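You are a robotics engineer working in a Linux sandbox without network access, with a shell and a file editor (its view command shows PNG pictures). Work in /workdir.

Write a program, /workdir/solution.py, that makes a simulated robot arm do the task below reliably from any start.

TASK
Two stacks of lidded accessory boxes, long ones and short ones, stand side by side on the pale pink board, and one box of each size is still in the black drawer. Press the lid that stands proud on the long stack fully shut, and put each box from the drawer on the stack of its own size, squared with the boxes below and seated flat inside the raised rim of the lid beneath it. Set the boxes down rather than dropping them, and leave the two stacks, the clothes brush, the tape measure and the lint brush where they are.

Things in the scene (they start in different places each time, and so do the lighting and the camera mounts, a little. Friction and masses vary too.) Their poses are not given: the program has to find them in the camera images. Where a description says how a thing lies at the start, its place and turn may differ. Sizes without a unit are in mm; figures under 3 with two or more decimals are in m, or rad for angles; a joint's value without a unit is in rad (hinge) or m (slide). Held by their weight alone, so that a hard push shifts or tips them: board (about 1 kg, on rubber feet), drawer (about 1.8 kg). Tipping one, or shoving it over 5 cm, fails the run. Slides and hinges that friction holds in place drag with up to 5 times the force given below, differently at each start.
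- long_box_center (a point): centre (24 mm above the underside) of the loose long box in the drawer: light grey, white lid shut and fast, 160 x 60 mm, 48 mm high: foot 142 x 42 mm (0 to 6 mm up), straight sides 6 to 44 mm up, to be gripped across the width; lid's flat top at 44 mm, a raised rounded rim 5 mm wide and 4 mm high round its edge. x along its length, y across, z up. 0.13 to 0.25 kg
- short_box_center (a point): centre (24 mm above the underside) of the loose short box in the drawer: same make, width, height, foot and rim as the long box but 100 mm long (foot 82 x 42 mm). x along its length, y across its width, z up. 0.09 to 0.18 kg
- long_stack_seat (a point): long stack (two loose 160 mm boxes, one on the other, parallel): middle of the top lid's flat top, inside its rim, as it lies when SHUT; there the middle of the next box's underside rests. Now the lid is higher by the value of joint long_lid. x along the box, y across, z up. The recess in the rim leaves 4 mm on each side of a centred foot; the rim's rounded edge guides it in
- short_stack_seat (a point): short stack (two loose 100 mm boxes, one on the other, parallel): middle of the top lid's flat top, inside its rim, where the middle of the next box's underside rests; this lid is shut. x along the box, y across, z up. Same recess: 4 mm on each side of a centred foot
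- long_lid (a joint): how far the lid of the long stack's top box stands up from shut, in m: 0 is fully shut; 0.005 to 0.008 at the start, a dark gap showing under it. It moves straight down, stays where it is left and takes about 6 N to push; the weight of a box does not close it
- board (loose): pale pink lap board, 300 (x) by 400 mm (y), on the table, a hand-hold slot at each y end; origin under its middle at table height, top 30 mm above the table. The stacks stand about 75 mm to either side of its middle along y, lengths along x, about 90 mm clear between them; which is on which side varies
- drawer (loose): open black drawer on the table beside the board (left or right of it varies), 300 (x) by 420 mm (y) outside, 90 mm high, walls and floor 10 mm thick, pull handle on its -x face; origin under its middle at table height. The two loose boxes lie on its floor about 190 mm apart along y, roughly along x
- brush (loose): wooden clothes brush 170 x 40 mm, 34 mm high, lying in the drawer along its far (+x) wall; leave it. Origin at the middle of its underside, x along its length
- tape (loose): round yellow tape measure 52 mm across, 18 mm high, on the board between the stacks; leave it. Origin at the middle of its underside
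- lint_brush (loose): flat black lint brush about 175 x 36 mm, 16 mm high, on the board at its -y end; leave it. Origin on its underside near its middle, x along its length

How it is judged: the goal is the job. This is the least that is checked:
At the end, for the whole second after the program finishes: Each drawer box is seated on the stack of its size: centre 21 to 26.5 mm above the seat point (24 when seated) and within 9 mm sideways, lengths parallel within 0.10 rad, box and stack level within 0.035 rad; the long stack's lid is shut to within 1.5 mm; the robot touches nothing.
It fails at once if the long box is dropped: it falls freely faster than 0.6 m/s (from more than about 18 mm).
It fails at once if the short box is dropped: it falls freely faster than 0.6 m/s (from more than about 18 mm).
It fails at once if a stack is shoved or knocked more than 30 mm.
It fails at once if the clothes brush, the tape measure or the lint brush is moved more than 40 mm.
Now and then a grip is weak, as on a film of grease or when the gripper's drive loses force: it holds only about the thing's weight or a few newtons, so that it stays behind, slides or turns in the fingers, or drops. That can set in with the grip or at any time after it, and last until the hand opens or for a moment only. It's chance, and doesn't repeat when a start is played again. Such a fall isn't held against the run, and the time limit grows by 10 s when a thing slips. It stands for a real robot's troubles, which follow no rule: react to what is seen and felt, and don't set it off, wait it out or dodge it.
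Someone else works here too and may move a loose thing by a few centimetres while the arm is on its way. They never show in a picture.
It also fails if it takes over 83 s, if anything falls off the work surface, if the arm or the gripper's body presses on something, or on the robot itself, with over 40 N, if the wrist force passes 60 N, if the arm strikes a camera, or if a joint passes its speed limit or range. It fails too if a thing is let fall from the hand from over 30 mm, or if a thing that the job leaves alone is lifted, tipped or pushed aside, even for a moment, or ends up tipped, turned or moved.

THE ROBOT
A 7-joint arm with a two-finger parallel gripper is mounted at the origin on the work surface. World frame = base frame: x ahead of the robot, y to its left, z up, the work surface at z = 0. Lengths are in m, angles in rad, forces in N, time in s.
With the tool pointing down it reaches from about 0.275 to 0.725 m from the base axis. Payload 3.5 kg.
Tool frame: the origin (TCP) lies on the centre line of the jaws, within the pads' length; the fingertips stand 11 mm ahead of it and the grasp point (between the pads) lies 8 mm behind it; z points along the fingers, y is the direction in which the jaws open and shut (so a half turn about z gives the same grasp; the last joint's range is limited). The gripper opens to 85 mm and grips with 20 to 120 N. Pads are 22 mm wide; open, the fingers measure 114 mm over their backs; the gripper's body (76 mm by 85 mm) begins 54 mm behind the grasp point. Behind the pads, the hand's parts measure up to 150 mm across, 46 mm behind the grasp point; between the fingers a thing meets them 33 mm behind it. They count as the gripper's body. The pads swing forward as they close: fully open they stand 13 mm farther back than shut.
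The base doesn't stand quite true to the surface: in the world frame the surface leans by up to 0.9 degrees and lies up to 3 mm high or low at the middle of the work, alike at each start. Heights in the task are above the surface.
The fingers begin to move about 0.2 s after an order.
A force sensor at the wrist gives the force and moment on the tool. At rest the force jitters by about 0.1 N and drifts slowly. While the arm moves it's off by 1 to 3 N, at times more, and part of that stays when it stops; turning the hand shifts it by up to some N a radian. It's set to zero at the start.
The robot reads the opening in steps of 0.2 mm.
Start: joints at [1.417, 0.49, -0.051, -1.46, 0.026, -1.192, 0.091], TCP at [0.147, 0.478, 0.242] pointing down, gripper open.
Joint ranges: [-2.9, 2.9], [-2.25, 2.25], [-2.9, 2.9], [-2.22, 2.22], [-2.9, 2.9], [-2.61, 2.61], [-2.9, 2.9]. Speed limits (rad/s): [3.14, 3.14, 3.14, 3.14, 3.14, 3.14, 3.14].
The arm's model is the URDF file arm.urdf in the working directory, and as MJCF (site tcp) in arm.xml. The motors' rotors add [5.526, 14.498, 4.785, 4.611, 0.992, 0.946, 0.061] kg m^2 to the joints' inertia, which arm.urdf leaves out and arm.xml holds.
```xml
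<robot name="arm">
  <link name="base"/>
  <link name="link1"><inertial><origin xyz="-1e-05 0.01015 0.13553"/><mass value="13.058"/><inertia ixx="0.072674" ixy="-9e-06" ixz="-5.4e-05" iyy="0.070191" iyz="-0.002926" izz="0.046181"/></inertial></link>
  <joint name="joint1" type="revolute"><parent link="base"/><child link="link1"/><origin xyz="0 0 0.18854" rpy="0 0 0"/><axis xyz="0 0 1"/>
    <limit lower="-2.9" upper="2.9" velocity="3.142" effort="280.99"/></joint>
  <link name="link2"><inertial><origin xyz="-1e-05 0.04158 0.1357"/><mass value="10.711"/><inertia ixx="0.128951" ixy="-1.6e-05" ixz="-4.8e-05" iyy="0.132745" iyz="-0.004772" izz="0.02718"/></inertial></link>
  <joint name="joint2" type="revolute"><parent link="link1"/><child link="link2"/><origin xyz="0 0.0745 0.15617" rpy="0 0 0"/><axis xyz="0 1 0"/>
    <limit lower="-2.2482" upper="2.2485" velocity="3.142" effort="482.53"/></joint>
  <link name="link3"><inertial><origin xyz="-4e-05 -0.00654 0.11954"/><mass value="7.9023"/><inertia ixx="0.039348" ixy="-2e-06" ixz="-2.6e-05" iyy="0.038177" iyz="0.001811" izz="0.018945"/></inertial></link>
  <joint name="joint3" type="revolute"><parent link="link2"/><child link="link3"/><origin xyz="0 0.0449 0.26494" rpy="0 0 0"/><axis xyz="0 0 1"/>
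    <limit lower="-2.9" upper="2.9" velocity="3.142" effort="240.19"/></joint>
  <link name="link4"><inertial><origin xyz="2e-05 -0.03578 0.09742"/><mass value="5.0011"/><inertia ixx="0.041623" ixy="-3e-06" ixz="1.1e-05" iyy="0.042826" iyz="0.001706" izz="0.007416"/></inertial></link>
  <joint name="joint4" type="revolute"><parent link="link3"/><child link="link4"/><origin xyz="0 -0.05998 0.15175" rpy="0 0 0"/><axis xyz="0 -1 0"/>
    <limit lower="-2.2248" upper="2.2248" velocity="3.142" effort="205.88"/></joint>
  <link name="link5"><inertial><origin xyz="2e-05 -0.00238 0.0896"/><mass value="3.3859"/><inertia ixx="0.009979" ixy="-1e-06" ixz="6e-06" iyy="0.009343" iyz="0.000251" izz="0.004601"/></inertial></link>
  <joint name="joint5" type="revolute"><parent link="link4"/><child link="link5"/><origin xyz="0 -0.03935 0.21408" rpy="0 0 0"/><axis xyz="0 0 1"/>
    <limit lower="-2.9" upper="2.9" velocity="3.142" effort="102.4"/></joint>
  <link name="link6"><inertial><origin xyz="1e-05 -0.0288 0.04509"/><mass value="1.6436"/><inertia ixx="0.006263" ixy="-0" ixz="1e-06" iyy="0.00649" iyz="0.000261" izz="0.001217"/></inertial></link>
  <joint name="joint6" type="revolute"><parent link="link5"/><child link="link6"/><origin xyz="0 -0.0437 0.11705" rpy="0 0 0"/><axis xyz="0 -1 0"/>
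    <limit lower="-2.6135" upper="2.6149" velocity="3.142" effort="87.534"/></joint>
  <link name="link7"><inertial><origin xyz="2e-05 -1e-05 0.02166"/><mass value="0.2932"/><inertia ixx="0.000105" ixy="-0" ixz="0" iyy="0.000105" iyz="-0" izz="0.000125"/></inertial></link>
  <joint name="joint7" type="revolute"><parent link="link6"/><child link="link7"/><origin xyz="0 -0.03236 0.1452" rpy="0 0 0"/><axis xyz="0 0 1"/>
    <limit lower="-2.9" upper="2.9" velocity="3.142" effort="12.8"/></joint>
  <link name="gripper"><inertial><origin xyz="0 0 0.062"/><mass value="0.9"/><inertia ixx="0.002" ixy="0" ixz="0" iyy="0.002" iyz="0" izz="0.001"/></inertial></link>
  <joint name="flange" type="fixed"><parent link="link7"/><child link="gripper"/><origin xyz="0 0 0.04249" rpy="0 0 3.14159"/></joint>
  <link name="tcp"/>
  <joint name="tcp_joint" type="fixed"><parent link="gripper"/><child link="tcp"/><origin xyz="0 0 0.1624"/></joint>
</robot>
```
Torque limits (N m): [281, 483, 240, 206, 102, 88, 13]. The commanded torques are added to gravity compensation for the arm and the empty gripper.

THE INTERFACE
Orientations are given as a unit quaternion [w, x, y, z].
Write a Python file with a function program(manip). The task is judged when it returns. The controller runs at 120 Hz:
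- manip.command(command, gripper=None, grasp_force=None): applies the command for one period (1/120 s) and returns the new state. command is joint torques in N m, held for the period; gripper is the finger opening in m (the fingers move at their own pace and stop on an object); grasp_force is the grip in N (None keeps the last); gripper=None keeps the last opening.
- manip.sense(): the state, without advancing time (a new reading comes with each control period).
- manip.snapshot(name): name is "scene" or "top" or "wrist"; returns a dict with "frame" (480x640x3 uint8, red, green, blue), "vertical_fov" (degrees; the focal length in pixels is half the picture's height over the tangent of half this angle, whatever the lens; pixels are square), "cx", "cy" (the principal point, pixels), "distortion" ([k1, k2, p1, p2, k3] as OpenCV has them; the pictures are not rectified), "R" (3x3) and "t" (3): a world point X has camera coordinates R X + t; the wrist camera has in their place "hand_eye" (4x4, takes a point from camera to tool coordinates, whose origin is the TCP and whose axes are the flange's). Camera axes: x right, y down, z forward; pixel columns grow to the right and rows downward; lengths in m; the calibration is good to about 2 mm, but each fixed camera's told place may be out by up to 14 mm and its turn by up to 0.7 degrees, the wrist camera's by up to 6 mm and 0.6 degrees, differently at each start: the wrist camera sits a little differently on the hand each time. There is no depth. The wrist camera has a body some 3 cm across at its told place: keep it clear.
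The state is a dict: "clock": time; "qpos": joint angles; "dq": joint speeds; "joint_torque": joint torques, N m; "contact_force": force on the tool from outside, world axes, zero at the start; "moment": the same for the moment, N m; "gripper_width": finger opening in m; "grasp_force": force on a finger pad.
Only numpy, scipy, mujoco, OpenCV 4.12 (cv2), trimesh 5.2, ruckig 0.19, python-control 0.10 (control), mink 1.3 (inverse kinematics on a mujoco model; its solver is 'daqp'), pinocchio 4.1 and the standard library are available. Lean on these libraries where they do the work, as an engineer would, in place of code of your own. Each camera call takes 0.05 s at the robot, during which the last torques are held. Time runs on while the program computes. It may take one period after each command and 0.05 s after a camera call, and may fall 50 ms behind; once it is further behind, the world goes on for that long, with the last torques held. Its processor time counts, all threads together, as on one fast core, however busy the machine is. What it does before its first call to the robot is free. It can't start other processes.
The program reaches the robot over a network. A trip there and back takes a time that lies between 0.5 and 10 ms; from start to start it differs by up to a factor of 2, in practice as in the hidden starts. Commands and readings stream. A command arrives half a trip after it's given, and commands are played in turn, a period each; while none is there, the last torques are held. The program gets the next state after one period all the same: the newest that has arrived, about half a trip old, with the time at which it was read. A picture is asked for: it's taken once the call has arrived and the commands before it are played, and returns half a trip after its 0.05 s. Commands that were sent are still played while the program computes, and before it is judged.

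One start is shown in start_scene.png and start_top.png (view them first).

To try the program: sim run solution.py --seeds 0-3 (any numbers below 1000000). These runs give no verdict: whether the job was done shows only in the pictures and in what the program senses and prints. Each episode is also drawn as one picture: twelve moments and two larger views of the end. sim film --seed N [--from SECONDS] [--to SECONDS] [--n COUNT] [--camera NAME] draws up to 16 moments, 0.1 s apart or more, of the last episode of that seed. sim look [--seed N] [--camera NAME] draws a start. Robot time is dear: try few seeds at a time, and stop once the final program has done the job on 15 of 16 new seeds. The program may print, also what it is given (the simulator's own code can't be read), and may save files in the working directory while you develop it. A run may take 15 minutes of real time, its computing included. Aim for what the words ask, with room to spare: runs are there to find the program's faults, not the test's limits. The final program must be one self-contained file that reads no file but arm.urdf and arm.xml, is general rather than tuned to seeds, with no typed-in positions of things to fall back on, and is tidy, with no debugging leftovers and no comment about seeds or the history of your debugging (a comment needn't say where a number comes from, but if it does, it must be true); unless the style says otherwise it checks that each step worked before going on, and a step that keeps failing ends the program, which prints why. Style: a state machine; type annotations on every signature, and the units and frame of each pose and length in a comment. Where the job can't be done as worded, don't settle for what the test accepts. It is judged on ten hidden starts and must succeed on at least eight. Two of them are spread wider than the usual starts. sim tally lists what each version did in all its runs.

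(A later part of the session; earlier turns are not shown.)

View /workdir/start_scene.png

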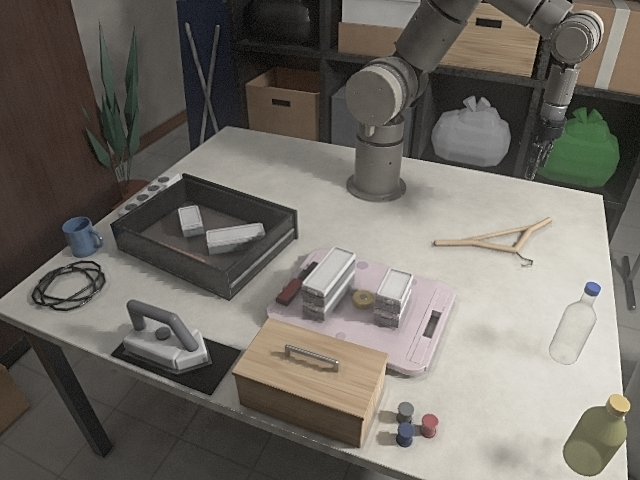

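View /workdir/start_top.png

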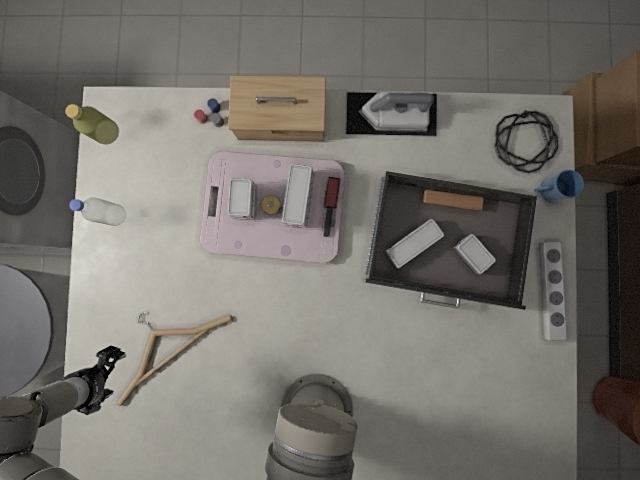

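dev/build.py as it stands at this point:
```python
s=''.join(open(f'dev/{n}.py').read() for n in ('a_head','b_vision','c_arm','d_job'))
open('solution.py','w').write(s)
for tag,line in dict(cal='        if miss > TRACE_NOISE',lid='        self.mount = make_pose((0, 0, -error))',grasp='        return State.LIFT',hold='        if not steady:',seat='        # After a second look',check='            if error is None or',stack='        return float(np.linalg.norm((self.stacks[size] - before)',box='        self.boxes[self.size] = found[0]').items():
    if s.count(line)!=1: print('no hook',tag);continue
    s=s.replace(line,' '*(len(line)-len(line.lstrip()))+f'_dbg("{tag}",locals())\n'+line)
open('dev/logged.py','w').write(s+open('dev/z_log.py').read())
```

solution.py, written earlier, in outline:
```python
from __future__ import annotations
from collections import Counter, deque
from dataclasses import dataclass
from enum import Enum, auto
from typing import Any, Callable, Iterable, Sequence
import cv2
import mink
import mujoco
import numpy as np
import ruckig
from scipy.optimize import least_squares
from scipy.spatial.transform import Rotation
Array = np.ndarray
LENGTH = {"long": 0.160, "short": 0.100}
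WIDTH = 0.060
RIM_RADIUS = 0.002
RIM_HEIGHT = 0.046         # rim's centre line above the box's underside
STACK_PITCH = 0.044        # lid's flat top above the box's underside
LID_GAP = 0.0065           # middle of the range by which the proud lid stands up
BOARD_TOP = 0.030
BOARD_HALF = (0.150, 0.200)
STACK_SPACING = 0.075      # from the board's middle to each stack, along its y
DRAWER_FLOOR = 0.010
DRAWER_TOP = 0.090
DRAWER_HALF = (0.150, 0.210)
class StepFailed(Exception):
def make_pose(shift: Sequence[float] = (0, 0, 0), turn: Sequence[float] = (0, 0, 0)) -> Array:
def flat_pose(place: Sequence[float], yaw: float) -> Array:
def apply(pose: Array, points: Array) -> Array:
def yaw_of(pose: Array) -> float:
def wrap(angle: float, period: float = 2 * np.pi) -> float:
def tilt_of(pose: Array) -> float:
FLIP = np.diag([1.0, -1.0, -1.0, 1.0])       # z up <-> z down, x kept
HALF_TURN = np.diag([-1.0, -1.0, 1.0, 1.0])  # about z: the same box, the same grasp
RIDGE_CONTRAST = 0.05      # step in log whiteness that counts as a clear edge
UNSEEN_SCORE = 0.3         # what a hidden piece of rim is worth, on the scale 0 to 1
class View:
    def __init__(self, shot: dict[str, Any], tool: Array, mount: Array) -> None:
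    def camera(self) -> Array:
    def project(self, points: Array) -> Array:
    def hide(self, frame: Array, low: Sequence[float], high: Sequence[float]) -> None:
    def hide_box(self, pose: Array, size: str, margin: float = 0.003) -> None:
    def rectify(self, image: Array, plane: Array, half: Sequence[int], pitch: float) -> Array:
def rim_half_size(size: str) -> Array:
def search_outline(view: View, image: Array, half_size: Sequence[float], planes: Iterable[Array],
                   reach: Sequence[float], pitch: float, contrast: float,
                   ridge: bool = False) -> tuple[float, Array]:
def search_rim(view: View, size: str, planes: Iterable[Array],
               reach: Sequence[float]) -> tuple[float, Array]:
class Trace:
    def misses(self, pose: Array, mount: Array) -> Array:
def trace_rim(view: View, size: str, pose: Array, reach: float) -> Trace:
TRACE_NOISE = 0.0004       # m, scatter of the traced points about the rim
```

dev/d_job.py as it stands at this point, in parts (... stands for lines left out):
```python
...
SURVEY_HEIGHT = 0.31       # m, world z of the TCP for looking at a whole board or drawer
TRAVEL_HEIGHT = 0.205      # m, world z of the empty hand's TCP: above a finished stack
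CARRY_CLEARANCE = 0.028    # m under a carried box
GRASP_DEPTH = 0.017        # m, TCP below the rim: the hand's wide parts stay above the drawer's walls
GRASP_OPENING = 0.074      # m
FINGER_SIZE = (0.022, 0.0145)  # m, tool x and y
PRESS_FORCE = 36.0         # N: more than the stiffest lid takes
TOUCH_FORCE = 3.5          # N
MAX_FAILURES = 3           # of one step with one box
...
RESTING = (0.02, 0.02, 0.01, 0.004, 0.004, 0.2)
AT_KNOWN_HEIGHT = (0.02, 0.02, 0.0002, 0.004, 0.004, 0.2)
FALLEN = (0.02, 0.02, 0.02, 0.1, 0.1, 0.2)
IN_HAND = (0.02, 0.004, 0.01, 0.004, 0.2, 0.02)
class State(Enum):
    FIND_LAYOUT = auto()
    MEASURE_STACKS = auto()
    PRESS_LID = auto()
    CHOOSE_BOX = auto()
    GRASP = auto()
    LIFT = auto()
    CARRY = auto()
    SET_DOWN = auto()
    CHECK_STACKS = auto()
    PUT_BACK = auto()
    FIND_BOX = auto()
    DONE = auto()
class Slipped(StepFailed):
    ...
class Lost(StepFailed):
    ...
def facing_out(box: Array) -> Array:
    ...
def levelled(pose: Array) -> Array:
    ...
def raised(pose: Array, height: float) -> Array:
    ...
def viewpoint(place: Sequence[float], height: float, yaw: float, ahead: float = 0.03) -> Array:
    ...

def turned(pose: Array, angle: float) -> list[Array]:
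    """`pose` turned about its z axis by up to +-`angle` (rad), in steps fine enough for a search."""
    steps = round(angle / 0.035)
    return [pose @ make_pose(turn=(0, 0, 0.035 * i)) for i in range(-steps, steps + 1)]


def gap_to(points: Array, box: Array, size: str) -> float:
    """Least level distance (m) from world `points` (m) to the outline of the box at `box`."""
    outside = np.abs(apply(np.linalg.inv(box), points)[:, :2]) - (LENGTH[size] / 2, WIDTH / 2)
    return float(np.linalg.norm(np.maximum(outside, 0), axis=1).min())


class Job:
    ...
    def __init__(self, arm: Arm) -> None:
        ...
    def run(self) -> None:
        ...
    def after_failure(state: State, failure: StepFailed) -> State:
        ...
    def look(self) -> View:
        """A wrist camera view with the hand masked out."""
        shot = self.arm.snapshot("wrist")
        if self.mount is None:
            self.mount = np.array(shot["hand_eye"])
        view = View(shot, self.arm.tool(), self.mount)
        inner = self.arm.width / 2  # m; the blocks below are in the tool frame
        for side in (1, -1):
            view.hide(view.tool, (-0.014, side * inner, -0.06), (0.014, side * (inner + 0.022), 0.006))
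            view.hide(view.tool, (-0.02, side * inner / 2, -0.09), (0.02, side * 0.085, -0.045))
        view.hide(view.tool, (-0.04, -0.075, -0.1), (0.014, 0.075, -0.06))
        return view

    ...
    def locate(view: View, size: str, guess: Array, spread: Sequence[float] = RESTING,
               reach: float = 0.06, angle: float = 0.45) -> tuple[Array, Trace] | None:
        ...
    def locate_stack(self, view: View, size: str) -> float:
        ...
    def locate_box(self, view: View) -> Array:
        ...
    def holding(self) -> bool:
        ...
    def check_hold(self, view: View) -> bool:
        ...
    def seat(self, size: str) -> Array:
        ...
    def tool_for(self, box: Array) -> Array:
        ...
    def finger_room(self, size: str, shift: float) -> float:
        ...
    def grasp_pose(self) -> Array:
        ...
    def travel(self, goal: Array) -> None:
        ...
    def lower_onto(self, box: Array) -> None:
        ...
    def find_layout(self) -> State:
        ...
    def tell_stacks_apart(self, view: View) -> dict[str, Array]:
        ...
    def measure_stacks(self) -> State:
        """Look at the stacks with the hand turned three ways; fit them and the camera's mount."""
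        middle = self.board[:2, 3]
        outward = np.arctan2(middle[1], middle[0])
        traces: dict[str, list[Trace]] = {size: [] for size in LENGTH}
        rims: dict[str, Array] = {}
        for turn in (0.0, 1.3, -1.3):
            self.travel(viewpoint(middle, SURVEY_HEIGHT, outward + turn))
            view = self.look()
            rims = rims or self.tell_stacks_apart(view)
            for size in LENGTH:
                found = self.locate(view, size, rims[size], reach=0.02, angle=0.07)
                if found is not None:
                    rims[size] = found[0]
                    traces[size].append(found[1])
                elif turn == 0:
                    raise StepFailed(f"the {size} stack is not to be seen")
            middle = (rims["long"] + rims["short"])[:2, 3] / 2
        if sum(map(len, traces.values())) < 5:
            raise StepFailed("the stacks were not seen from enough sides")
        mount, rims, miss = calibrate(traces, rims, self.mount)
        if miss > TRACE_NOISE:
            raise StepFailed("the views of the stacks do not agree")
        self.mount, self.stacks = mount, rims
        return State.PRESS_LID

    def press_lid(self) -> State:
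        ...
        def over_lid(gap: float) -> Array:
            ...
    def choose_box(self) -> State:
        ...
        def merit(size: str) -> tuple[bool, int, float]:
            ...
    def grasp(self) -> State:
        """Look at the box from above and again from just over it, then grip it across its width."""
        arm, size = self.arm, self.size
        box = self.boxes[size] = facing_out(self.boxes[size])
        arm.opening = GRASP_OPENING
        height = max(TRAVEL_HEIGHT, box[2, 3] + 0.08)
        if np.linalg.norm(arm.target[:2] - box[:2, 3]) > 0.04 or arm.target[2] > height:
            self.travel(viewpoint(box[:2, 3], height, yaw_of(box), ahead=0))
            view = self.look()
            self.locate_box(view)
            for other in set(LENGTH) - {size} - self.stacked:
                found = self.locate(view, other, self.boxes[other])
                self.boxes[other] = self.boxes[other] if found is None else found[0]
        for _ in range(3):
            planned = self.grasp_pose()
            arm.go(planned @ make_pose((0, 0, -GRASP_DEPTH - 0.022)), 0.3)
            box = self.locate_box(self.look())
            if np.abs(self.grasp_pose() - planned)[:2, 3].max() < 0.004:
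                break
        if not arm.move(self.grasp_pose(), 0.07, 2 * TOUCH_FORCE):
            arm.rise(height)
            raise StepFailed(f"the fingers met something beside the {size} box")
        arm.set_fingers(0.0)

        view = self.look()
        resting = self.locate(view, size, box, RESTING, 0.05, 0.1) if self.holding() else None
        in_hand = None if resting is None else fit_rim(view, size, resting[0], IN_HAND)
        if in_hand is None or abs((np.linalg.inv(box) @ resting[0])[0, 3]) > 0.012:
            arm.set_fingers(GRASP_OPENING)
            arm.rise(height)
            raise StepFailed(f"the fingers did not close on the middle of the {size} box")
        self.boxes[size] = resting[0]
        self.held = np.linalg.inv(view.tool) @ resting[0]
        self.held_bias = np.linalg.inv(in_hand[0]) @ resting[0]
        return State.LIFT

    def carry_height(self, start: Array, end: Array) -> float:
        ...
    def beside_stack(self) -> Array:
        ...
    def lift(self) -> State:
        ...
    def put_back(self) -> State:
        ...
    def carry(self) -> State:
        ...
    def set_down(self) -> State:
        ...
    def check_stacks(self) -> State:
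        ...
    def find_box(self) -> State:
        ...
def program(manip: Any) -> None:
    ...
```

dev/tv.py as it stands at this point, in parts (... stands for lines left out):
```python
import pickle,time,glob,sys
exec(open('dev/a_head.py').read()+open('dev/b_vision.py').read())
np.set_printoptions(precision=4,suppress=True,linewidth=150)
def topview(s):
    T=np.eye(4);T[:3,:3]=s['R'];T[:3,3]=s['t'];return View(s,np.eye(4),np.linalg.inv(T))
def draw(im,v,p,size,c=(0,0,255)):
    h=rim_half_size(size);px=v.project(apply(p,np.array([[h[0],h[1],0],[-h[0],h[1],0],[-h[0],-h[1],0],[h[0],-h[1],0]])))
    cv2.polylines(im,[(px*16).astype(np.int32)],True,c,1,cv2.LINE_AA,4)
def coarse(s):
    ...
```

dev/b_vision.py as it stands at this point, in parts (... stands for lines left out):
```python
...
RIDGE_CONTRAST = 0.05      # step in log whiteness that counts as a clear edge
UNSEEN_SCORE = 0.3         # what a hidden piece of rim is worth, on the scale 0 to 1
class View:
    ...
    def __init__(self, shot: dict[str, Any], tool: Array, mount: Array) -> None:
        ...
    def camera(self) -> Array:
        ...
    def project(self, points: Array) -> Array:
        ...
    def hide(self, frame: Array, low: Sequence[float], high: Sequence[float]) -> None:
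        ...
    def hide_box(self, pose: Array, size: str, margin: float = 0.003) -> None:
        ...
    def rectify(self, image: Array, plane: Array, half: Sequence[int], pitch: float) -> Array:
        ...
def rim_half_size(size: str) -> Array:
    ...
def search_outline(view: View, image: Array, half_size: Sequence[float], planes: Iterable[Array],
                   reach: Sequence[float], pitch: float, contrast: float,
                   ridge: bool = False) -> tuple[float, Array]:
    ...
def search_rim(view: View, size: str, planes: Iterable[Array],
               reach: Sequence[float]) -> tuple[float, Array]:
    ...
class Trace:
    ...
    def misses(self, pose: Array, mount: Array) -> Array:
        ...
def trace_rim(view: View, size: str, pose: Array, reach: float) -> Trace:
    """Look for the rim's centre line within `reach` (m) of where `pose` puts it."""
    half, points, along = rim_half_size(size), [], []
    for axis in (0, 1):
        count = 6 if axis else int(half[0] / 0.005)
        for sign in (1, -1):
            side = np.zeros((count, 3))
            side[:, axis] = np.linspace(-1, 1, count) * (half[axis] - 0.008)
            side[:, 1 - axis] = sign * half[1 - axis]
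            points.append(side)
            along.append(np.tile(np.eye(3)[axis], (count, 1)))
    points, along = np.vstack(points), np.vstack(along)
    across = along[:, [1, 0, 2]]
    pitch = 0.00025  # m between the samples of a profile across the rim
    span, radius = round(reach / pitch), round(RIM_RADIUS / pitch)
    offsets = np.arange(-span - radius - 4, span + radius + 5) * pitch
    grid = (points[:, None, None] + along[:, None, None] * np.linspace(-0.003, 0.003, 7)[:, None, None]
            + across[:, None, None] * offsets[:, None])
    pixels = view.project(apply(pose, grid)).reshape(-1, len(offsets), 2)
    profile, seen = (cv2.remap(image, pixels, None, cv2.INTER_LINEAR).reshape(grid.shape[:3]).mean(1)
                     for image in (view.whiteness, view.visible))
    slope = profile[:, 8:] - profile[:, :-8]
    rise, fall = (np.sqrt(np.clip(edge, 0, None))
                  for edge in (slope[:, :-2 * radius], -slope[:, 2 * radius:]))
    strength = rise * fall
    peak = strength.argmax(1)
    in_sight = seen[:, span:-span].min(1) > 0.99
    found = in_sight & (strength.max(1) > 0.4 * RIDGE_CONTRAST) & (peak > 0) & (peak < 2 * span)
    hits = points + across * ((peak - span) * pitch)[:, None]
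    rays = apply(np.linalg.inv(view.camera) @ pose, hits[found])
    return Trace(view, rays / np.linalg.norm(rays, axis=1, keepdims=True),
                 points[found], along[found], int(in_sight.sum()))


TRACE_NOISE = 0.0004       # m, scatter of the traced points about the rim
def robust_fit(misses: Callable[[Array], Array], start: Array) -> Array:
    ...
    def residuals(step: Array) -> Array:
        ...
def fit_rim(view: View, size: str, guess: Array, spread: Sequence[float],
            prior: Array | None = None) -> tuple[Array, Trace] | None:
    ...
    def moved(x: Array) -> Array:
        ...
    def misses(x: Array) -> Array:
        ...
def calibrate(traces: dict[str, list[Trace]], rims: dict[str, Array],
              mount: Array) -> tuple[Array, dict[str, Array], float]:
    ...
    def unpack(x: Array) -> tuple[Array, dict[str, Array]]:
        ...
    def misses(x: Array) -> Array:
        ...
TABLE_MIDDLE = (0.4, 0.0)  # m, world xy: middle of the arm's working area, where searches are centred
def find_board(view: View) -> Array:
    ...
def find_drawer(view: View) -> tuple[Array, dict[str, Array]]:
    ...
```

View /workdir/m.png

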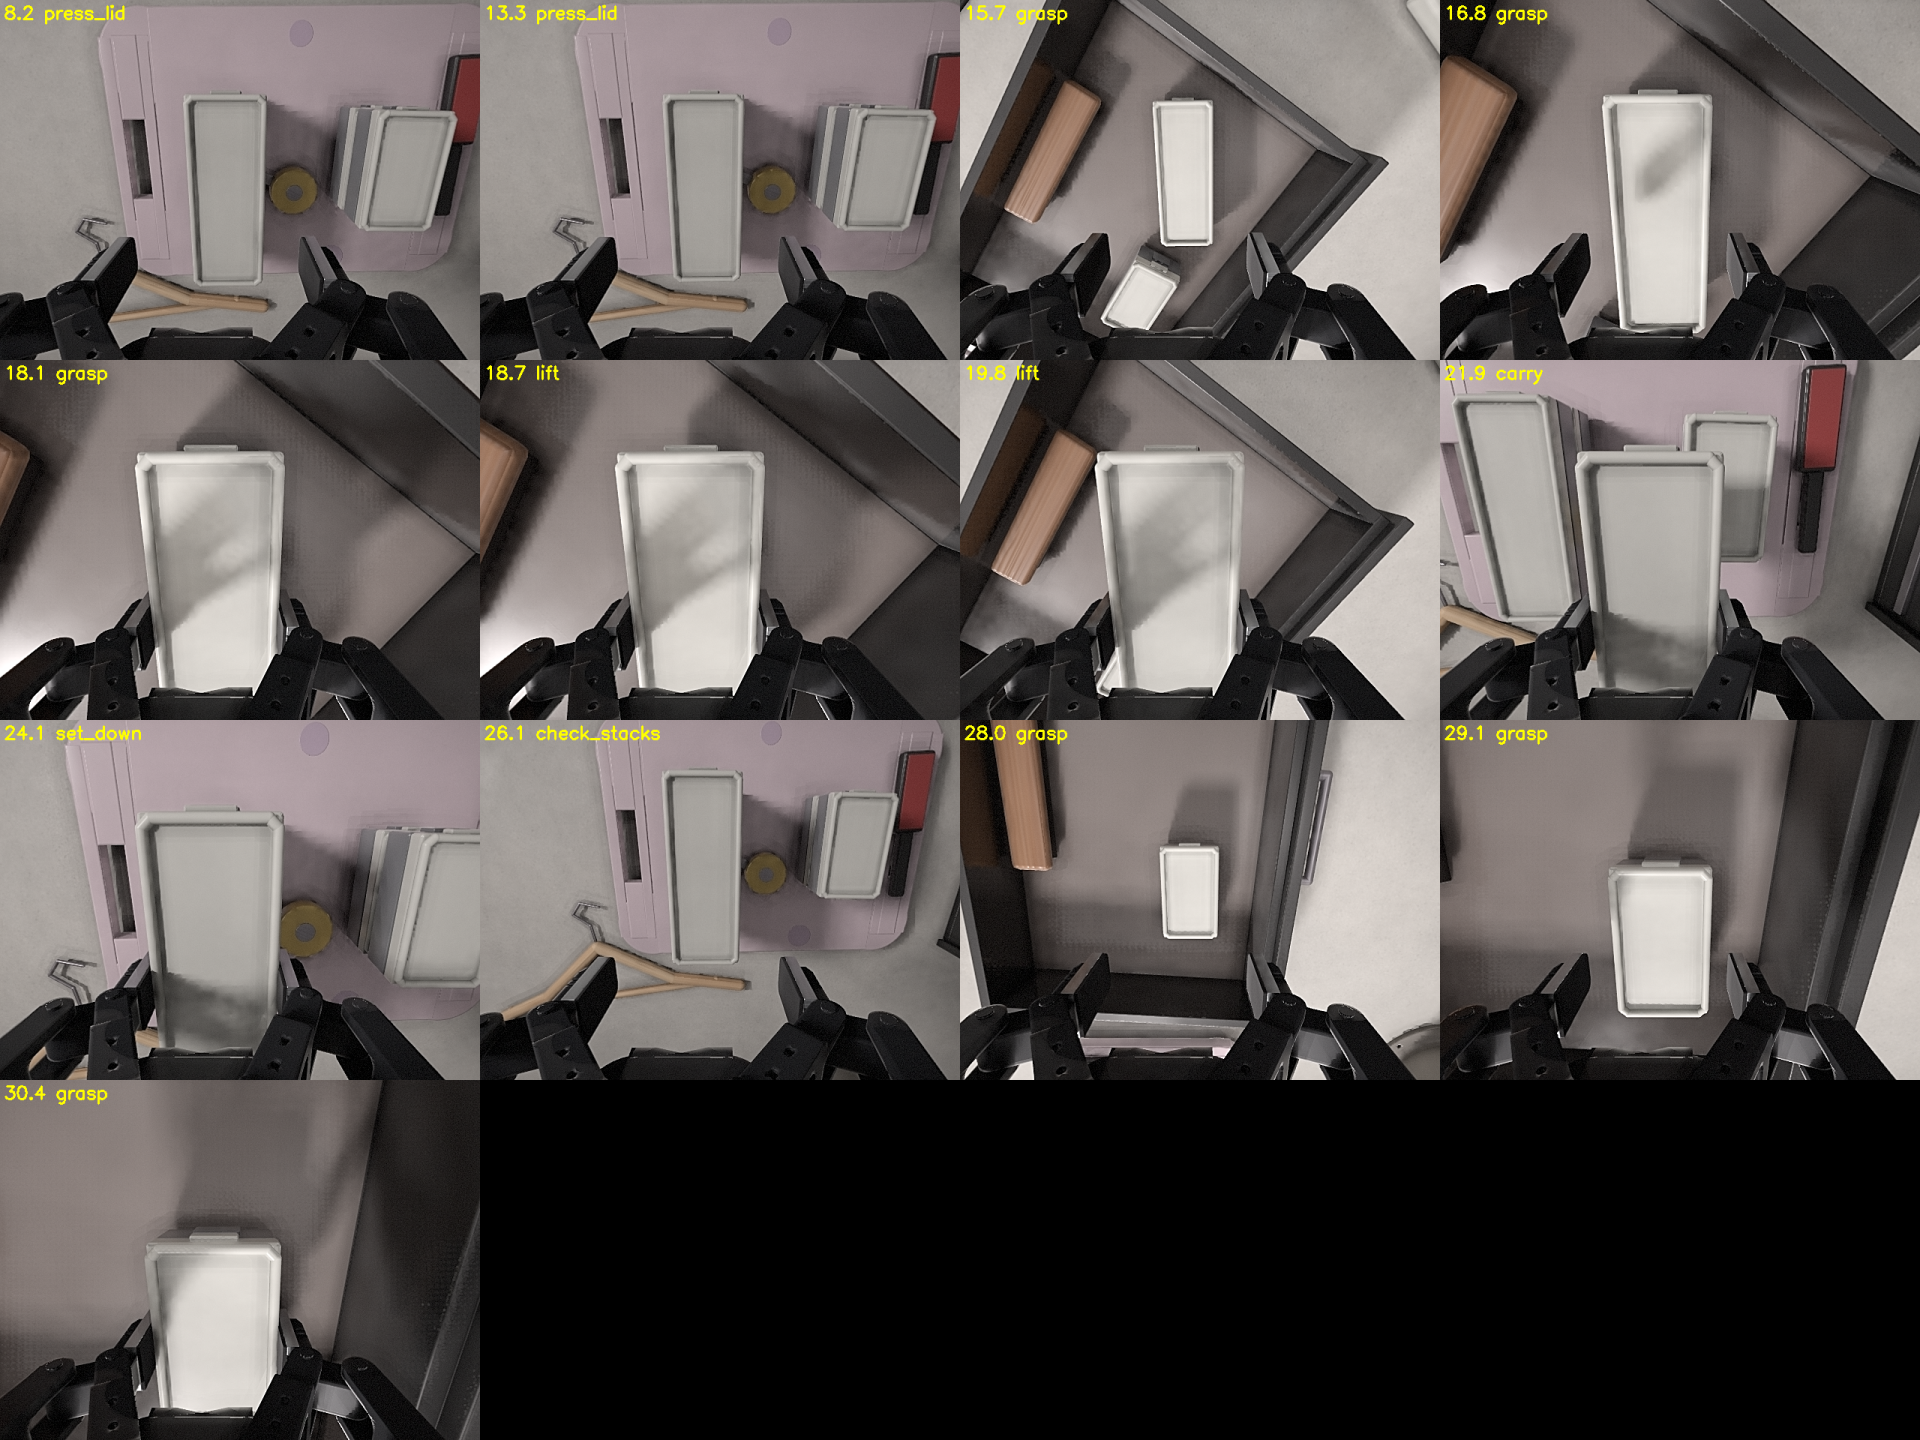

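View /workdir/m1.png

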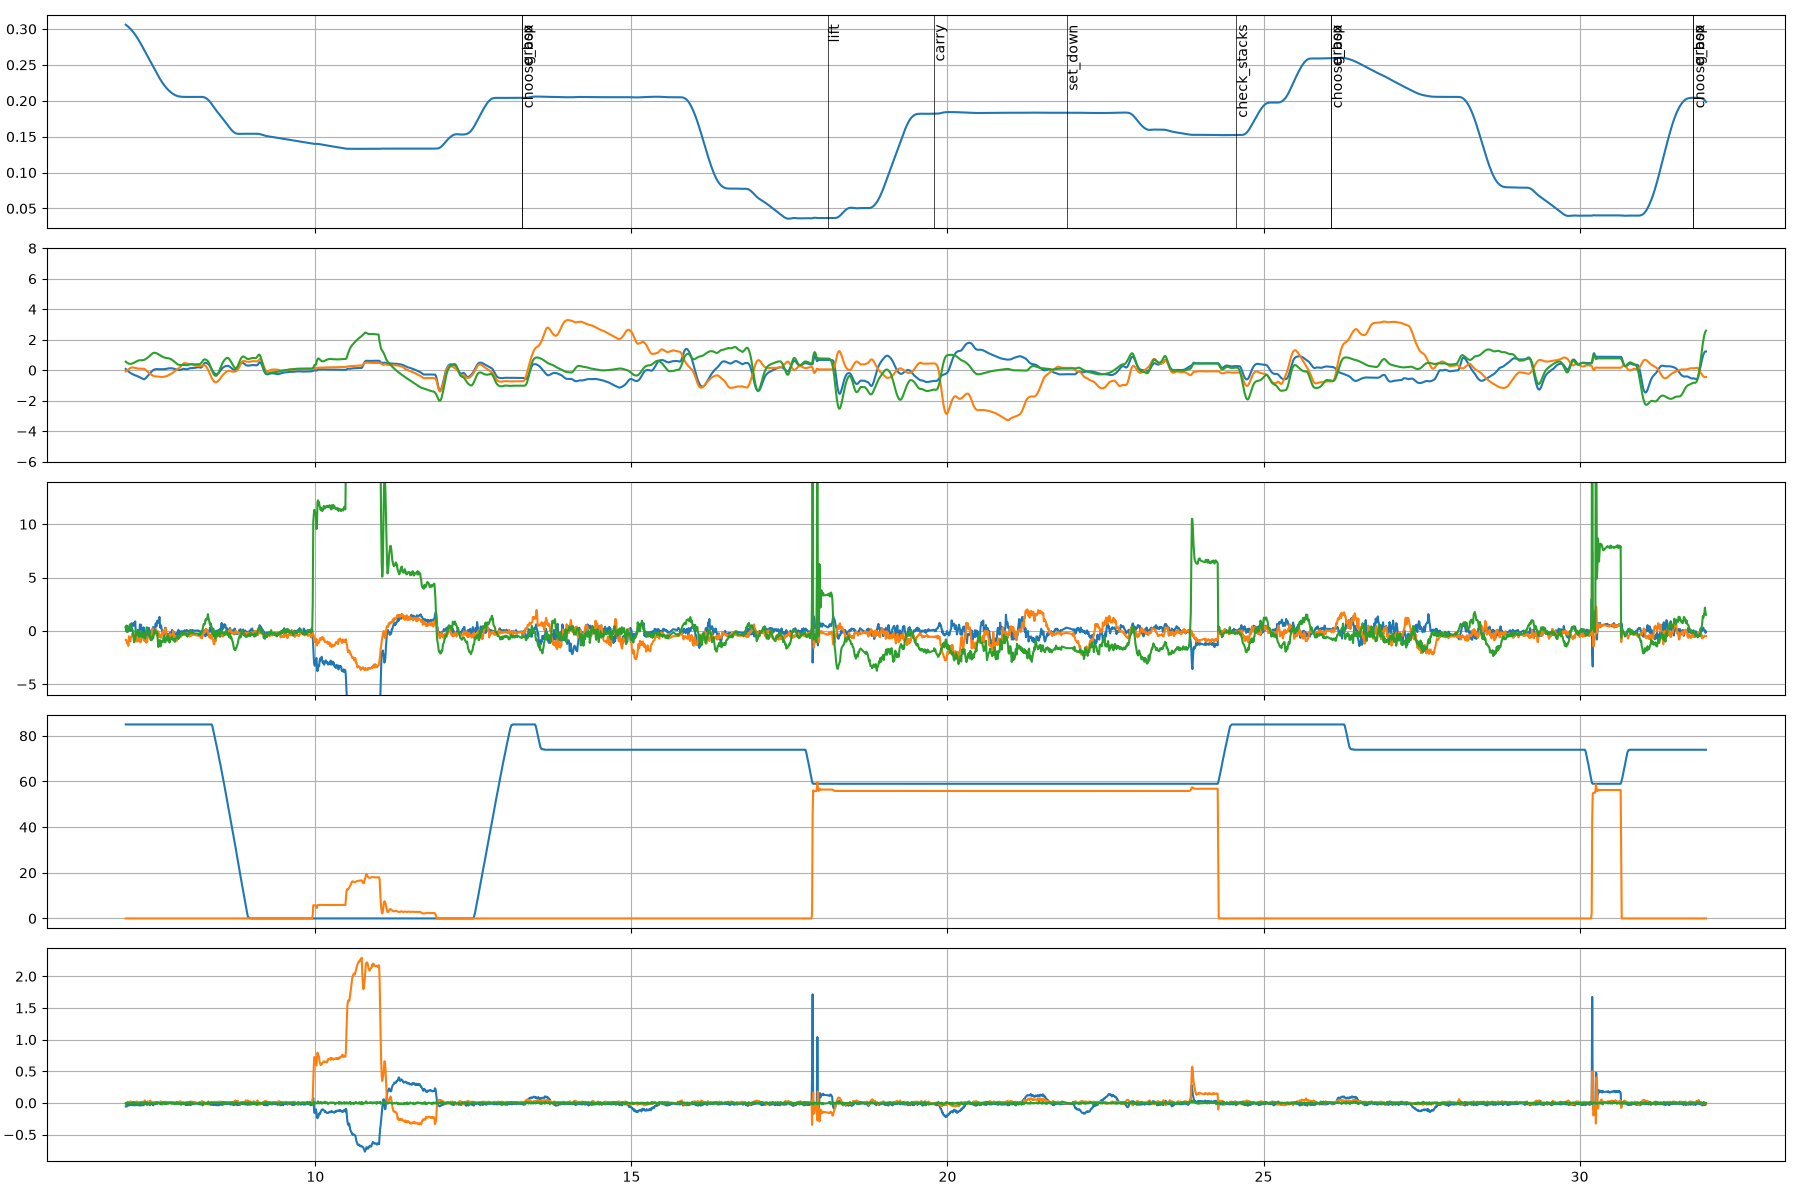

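```bash
cd /workdir; python3 - <<'E'
s=open('dev/d_job.py').read()
a=s.index("        for side in (1, -1):\n            view.hide(view.tool, (-0.014");b=s.index("        return view\n")
s=s[:a]+"        hide_hand(view, self.arm.width)\n"+s[b:]
s=s.replace("        inner = self.arm.width / 2  # m; the blocks below are in the tool frame\n","")
s=s.replace("def gap_to(",'''def hide_hand(view: View, opening: float) -> None:
    """Mask the fingers, `opening` m apart, and the palm; the blocks are m in the tool frame."""
    for side in (1, -1):
        view.hide(view.tool, (-0.013, side * (opening / 2 + 0.004), -0.06),
                  (0.013, side * (opening / 2 + 0.025), 0.003))
    view.hide(view.tool, (-0.04, -0.085, -0.1), (0.014, 0.085, -0.055))


def gap_to(''')
open('dev/d_job.py','w').write(s)
E
python3 dev/build.py
cat > dev/th.py <<'E'
import sys;sys.path[:0]=['dev','.']
from solution import *
import pickle,glob
np.set_printoptions(precision=1,suppress=True,linewidth=170)
def mm(T): return np.r_[T[:3,3]*1e3,Rotation.from_matrix(T[:3,:3]).as_rotvec()*1e3].round(1)
ims=[]
for f in sorted(sum((glob.glob(f'data/r_{a}*') for a in sys.argv[1:]),[])):
  for s in pickle.load(open(f,'rb'))['S']:
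    if s['name']!='wrist' or abs(s['width']-.06)>.005: continue
    v=View(s,s['T'],s['mount']);hide_hand(v,s['width']);g=v.tool@FLIP@make_pose((0,0,.017))
    sc,p=search_rim(v,s['size'],turned(g,.035),(.02,.006));r=fit_rim(v,s['size'],p,IN_HAND);r2=fit_rim(v,s['size'],p,RESTING)
    print(f[7:12],round(s['clock'],1),s['state'],s['size'],round(sc,2),*[None if x is None else (mm(np.linalg.inv(g)@x[0]),len(x[1].rays),x[1].expected) for x in (r,r2)])
    im=s['frame'][...,::-1].copy();im[v.visible==0]//=2;t=r[1] if r else trace_rim(v,s['size'],p,.004)
    im=cv2.resize(im[100:440,140:460],None,fx=1.5,fy=1.5,interpolation=cv2.INTER_CUBIC)
    for u in t.rays@v.matrix.T: cv2.circle(im,((u[:2]/u[2]-(140,100)+.5)*1.5*16-8).astype(int),24,(0,0,255),-1,cv2.LINE_AA,4)
    ims.append(im)
ims=ims[::max(1,len(ims)//12)][:12]
while len(ims)%4: ims.append(ims[0]*0)
cv2.imwrite('m.png',np.vstack([np.hstack(ims[i:i+4]) for i in range(0,len(ims),4)]))
E
python3 dev/th.py 16452
```

View /workdir/m.png

```text
16452 18.1 grasp long 0.52 (array([ -0.2,  -0.7,  -1. ,   0. , -20. ,  -1.9]), 18, 18) (array([-0.2, -1.1, -0.1,  0. , -0. ,  5.5]), 17, 17)
16452 18.7 lift long 0.52 (array([ -0.2,  -0.7,  -0.9,   0. , -18.2,  -0.8]), 18, 18) (array([-0.2, -1. ,  0.1,  0. ,  0.2,  4.2]), 17, 17)
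16452 19.8 lift long 0.52 (array([-0.1, -0.5, -0.4, -0. , -3.5, -3.6]), 17, 17) (array([-0.1, -0.5, -0.3, -0. , -0.2, -2.6]), 17, 17)
16452 21.9 carry long 0.54 (array([ 0.3,  0.1,  0.3, -0. , 52.1, -0.2]), 17, 17) (array([ 0.3,  0.1, -2.2, -0. ,  0.5,  1. ]), 17, 17)
16452 24.1 set_down long 0.53 (array([ 0.3, -0. , -1.1, -0. , 16.8, -2. ]), 17, 17) (array([ 0.3,  0. , -1.5, -0. ,  0.2, -2.4]), 17, 17)
16452 30.4 grasp short 0.44 None None
16452 34.2 grasp short 0.42 None None
16452 37.9 grasp short 0.45 None None
16452 42.0 grasp short 0.44 None None
```

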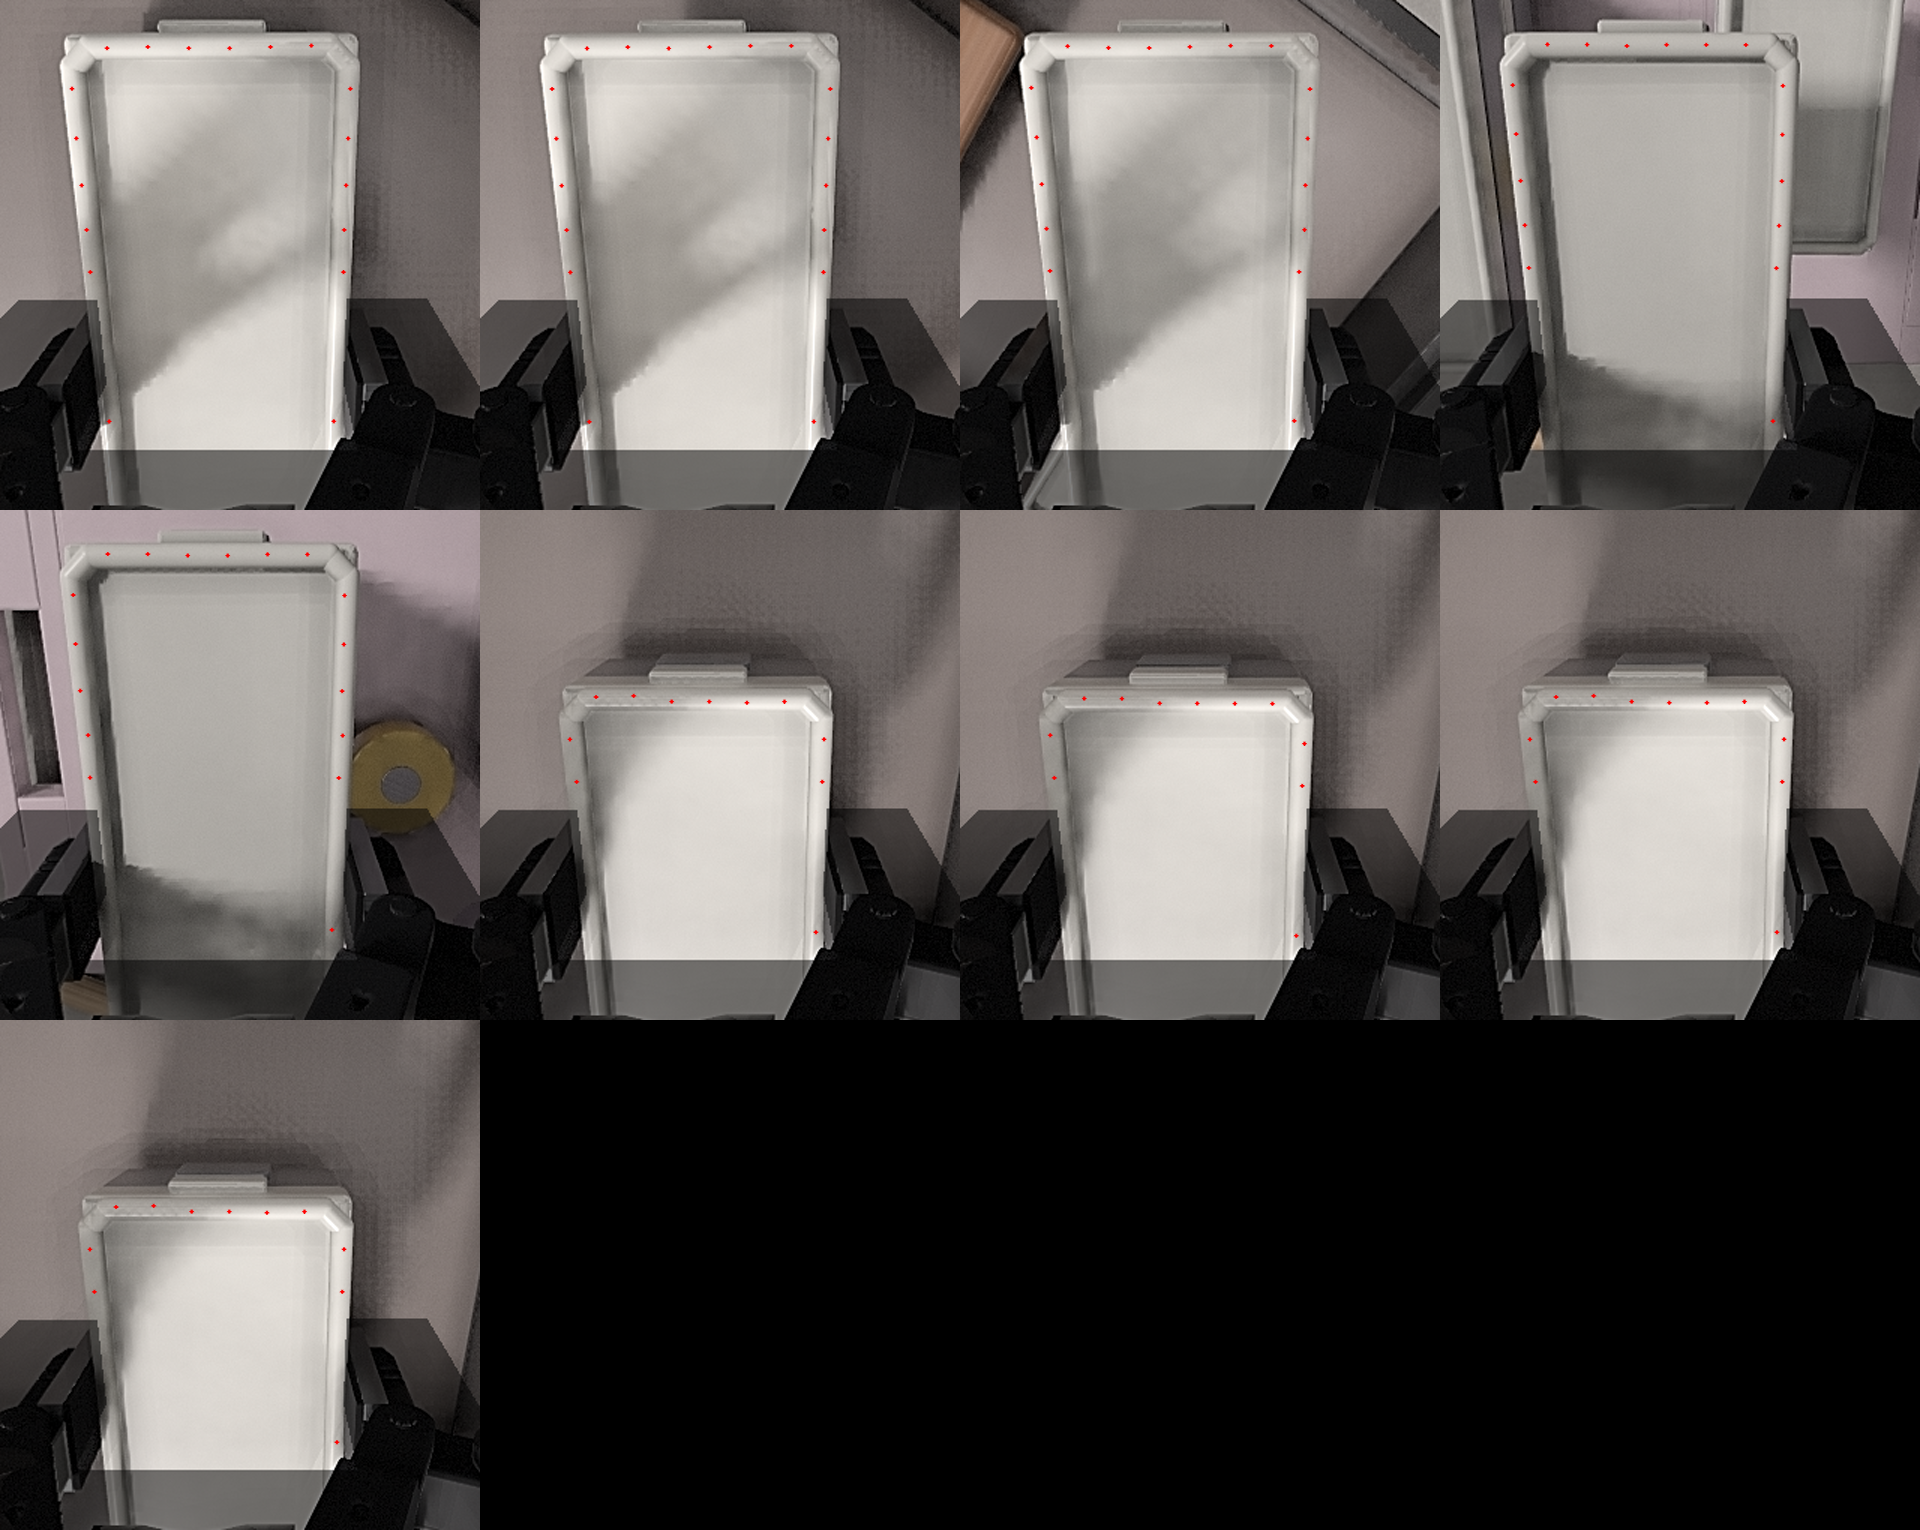

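```bash
cd /workdir; python3 - <<'E'
s=open('dev/d_job.py').read()
s=s.replace('''    for side in (1, -1):
        view.hide(view.tool, (-0.013, side * (opening / 2 + 0.004), -0.06),
                  (0.013, side * (opening / 2 + 0.025), 0.003))
''','''    if abs(opening - WIDTH) > 0.006:  # fingers on a box do not hide its rim
        for side in (1, -1):
            view.hide(view.tool, (-0.013, side * opening / 2, -0.06),
                      (0.013, side * (opening / 2 + 0.025), 0.003))
''')
s=s.replace('''        view = self.look()
        raise StepFailed(f"the {size} box is not to be seen lid up")
''','''        view = self.look()
        on_stack = self.locate(view, size, self.seat(size), FALLEN)
        if on_stack is not None and abs(on_stack[0][2, 3] - self.seat(size)[2, 3]) < 0.015:
            self.boxes[size] = on_stack[0]
            return State.GRASP
        for name, stack in self.stacks.items():
            view.hide_box(raised(stack, STACK_PITCH * (name in self.stacked)), name)
        for other in set(LENGTH) - {size} - self.stacked:
            view.hide_box(self.boxes[other], other)
        for floor in (DRAWER_FLOOR / 2, BOARD_TOP):
            middle = flat_pose((*place, floor + RIM_HEIGHT), 0)
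            found = self.locate(view, size, middle, FALLEN, 0.2, np.pi / 2)
            if found is not None:
                self.boxes[size] = found[0]
                return State.GRASP
        raise StepFailed(f"the {size} box is not to be seen lid up")
''')
open('dev/d_job.py','w').write(s)
s=open('dev/b_vision.py').read()
s=s.replace("count = 6 if axis else int(half[0] / 0.005)","count = 10 if axis else int(half[0] / 0.003)").replace("np.linspace(-0.003, 0.003, 7)","np.linspace(-0.002, 0.002, 7)")
open('dev/b_vision.py','w').write(s)
E
python3 dev/build.py;python3 dev/th.py 16452; sim run dev/logged.py --seeds 4-6
```

```text
16452 18.1 grasp long 0.54 (array([ -0.1,  -0.6,  -1.2,   0. , -24.9,  -2.9]), 42, 42) (array([-0.1, -0.6, -0.6, -0. , -1.7, -2.6]), 42, 42)
16452 18.7 lift long 0.54 (array([ -0.2,  -0.6,  -1.2,   0. , -24.5,  -2.8]), 42, 42) (array([-0.1, -0.6, -0.6, -0. , -1.5, -2.9]), 42, 42)
16452 19.8 lift long 0.54 (array([ -0.1,  -0.6,  -1.6,   0. , -27.6,  -2.2]), 42, 42) (array([-0.1, -0.5, -0.7, -0. , -2.7, -1.7]), 42, 42)
16452 21.9 carry long 0.56 (array([  0.3,  -0.1,  -2.4,  -0. , -10. ,   3.9]), 42, 42) (array([ 0.3, -0.1, -2.1, -0. , -0.5,  5. ]), 42, 42)
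16452 24.1 set_down long 0.54 (array([  0.3,  -0.3,  -2.7,  -0. , -20.6,   1. ]), 42, 42) (array([ 0.3, -0.3, -2. , -0. , -1. ,  2.9]), 42, 42)
16452 30.4 grasp short 0.44 (array([ 0.1, -0.9, -2.4, -0.7, -8.6, -4.5]), 30, 32) (array([ 0.1, -0.9, -2.2, -0.7, -0.1, -5.1]), 30, 32)
16452 34.2 grasp short 0.42 (array([-0.2, -0.9, -1.9, -0.6, -8.7, -6.1]), 31, 32) (array([-0.2, -0.9, -1.8, -0.7, -0.1, -5.1]), 31, 32)
16452 37.9 grasp short 0.44 (array([ 0.2, -0.9, -1.8, -0.7, -3.9, -5.6]), 31, 32) (array([ 0.2, -0.9, -1.8, -0.7,  0. , -5.7]), 31, 32)
16452 42.0 grasp short 0.44 (array([  0.3,  -1. ,  -2.2,  -0.7, -17.1,  -3.9]), 32, 32) (array([ 0.2, -1. , -1.9, -0.7, -0.2, -4. ]), 32, 32)
seed 4: ran (40.08 s, 0.56 s of it while the program computed)
  peaks (forces smoothed over 0.04 s; joint_speed as a share of its limit): {'wrist_N': 36.17, 'joint_speed': 0.59}
  printed:
    7.7 cal [-3.5146  1.4368  0.    ] 0.19 [3, 3] {'long': array([ 0.5931, -0.2804,  0.1175]), 'short': array([ 0.574 , -0.133 ,  0.1125])}
    9.6   stack long [-0.8 -0.5 -0.2 -1.3 12.2 -1.2]
    14.6   stack long [-1.1 -0.5 -0.1 -0.4 13.1  0.2]
    14.6 lid travel 6.6 zerr 6.1 long-short -1.6
    16.6   box [ 5.3 -0.1  3.2 -1.4  6.6 13.9]
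    17.8   box [-0.1 -0.5 -0.6 -0.  -0.1  0.4]
    19.1 long held [-0.1 -0.5 15.7 -1.3 -0.1  1.2] bias [ 0.8 24.5] w 0.059
    19.7   hold [-0.1 -0.   0.1 -0.   2.5  0.2]
    20.7   hold [-0.2  0.  -0.5 -0.1  2.7 10.2]
    22.4   hold [-0.3  0.3 -0.2 -0.1  7.3  9.2]
    22.4   stack long [ 0.4 -0.5  1.3 26.1 19.5 -5.1]
    24.6   hold [-0.2  0.3 -0.3 -0.1 17.5  8.7]
    24.6   seat [-0.1 -0.6 -0.1 -0.7 -0.2 -0.7]
    26.7   check long [ 0.   0.2 -0.6 -1.3 11.9  3.5]
    28.9   box [ 0.8 -0.8  0.6  0.1  2.2  1.1]
    29.9   box [-0.4 -0.5 -1.2  0.1 -0.4 -3.7]
    31.3 short held [-0.4 -0.6 15.4 -1.1 -0.2  2.7] bias [ 0.9 45. ] w 0.059
    31.9   hold [  0.1  -0.   -0.2  -0.1 -10.3   1.3]
    32.9   hold [-0.2  0.  -0.1 -0.3 11.1  9.5]
    34.5   hold [-0.3  0.1  0.7 -0.8 47.1 16.4]
    The short box has moved in the fingers; allowing for it.
    34.5   stack short [ 0.6 -2.4  0.  27.   2.   5.9]
    36.6   hold [  0.3   0.    0.2  -0.2 -22.7  -3.8]
    36.6   seat [ 0.  -0.2  1.5 -0.1 -0.3 -0.5]
    38.7   check long [ 0.4  0.4  0.2 -0.9 -2.5  4.5]
    38.7   check short [  2.2   1.5  -0.4  -2.2   1.2 -18.2]
    Done: the lid is shut and both boxes are on their stacks.
    log 16668_454
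seed 5: ran (39.0 s, 0.38 s of it while the program computed)
  peaks (forces smoothed over 0.04 s; joint_speed as a share of its limit): {'wrist_N': 35.88, 'joint_speed': 0.63}
  printed:
    6.7 cal [-5.4756 -0.822   0.    ] 0.12 [3, 3] {'long': array([0.4855, 0.3952, 0.1286]), 'short': array([0.4748, 0.2493, 0.119 ])}
    7.9   stack long [-0.5 -0.5 -0.   0.9  0.4 -0.3]
    13.5   stack long [-0.1 -1.3  0.   1.1  1.9  1.8]
    13.5 lid travel 7.7 zerr 3.7 long-short 1.9
    15.8   box [ 3.8  4.4  0.3  0.2 -0.8 11.4]
    16.9   box [-0.2  0.1 -1.1  0.  -0.7 -1.2]
    18.2 long held [-0.1  0.  15.8 -1.6 -0.9 -2.4] bias [ 1.1 24.7] w 0.059
    18.8   hold [ 0.1 -0.  -0.   0.  -0.7  0.2]
    19.9   hold [ 0.2  0.1 -0.   0.   2.  -1.7]
    22.0   hold [ 0.6  0.5 -1.4 -0.  27.8  3.5]
    22.0   stack long [ 0.1  1.  -0.1 -4.6  0.1 -2.6]
    24.2   hold [ 0.5  0.4 -0.7 -0.  14.6  1.3]
    24.2   seat [ 0.1  0.3  0.4  0.6 -0.8  0.3]
    26.1   check long [ 0.9  0.1 -0.3 -0.2  3.4  2.6]
    28.0   box [  1.1  -3.1   1.6   0.   -0.5 -24.9]
    29.1   box [-0.  -0.1 -0.8 -0.  -0.  -0.9]
    30.4 short held [-0.8  0.  15.3  1.3  1.   1.6] bias [ 0.6 34.8] w 0.059
    31.0   hold [-0.  -0.   0.4  0.  15.   0.6]
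    32.1   hold [  0.2   0.1  -0.4   0.2 -12.3  -2. ]
    33.4   hold [-0.6  0.7 -1.4 -0.1 40.5  1.5]
    The short box has moved in the fingers; allowing for it.
    33.4   stack short [ 0.3  1.5  0.2  0.8  4.  -2.8]
    35.5   hold [  0.6  -0.1  -0.3  -0.5 -45.2  -4.6]
    35.5   seat [  0.7   0.2   0.3  -0.4 -45.6  -3.2]
    37.6   check long [ 1.2  0.9  0.3 -3.7  1.4  2.3]
    37.6   check short [ 2.1 -0.   0.2 -1.4  0.2  2.4]
    Done: the lid is shut and both boxes are on their stacks.
    log 16666_455
seed 6: ran (41.57 s, 0.58 s of it while the program computed)
  peaks (forces smoothed over 0.04 s; joint_speed as a share of its limit): {'wrist_N': 37.07, 'joint_speed': 0.58}
  printed:
    8.0 cal [-3.0786  0.2034  0.    ] 0.16 [3, 3] {'long': array([ 0.5142, -0.4002,  0.1257]), 'short': array([ 0.4733, -0.2608,  0.12  ])}
    10.0   stack long [-0.9 -0.8 -0.1 -0.3  8.   1.5]
    16.0   stack long [-1.1  0.3 -0.   0.2  6.6  0.4]
    16.0 lid travel 6.7 zerr -2.7 long-short -0.9
    17.9   box [ 1.1  4.6  2.   1.  -0.7 -0.3]
    19.0   box [-0.6 -0.7 -0.3 -0.  -0.6 -0.1]
    20.3 long held [-0.2 -1.3 15.8 -1.2  0.  -1.1] bias [ 0.7 18.7] w 0.059
    20.9   hold [ 0.1  0.   0.1 -0.   1.4  0.4]
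    21.9   hold [ 0.1  0.2  0.2 -0.   0.9 -0.3]
    23.5   hold [-0.3  0.5 -0.2  0.  -7.4 -2.8]
    23.5   stack long [ 0.6 -1.   0.3 15.4  4.3 -5.7]
    25.7   hold [-0.3  0.5 -0.4 -0.1 15.   4.3]
    25.7   seat [-0.1 -0.5  0.6 -0.6 -0.6  0.3]
    27.8   check long [ 0.4  0.8 -0.8 -0.1  2.1  3.2]
    30.2   box [ 5.2 -3.7  3.7  0.1 -0.3  4.4]
    31.3   box [-0.5 -0.5 -0.2  0.1 -0.8  1.2]
    32.6 short held [-1.  -0.9 15.1  1.6 -0.9  0.1] bias [ 0.6 39.1] w 0.059
    33.2   hold [-0.1  0.  -0.1  0.   2.4  1.6]
    34.2   hold [ 0.1  0.2 -0.5 -0.2 -1.9  5.8]
    36.1   hold [-2.1  0.   0.2 -0.8 40.7 11.5]
    The short box has moved in the fingers; allowing for it.
    36.1   stack short [ 0.2 -2.7  0.1 24.8  4.  -5.8]
    38.1   hold [  0.9  -0.2   0.5  -0.1 -44.5  -4.1]
    38.1   seat [  0.9  -0.3   2.6  -0.1 -44.9  -4.5]
    40.2   check long [ 0.8  1.   0.5 -0.8 -2.5  2.7]
    40.2   check short [ 2.9  1.6  0.2 -2.1  2.7  1.6]
    Done: the lid is shut and both boxes are on their stacks.
    log 16669_456
seed 4 drawn, picture: /workdir/pics/film_7_4.png
seed 5 drawn, picture: /workdir/pics/film_7_5.png
seed 6 drawn, picture: /workdir/pics/film_7_6.png
3 run
```

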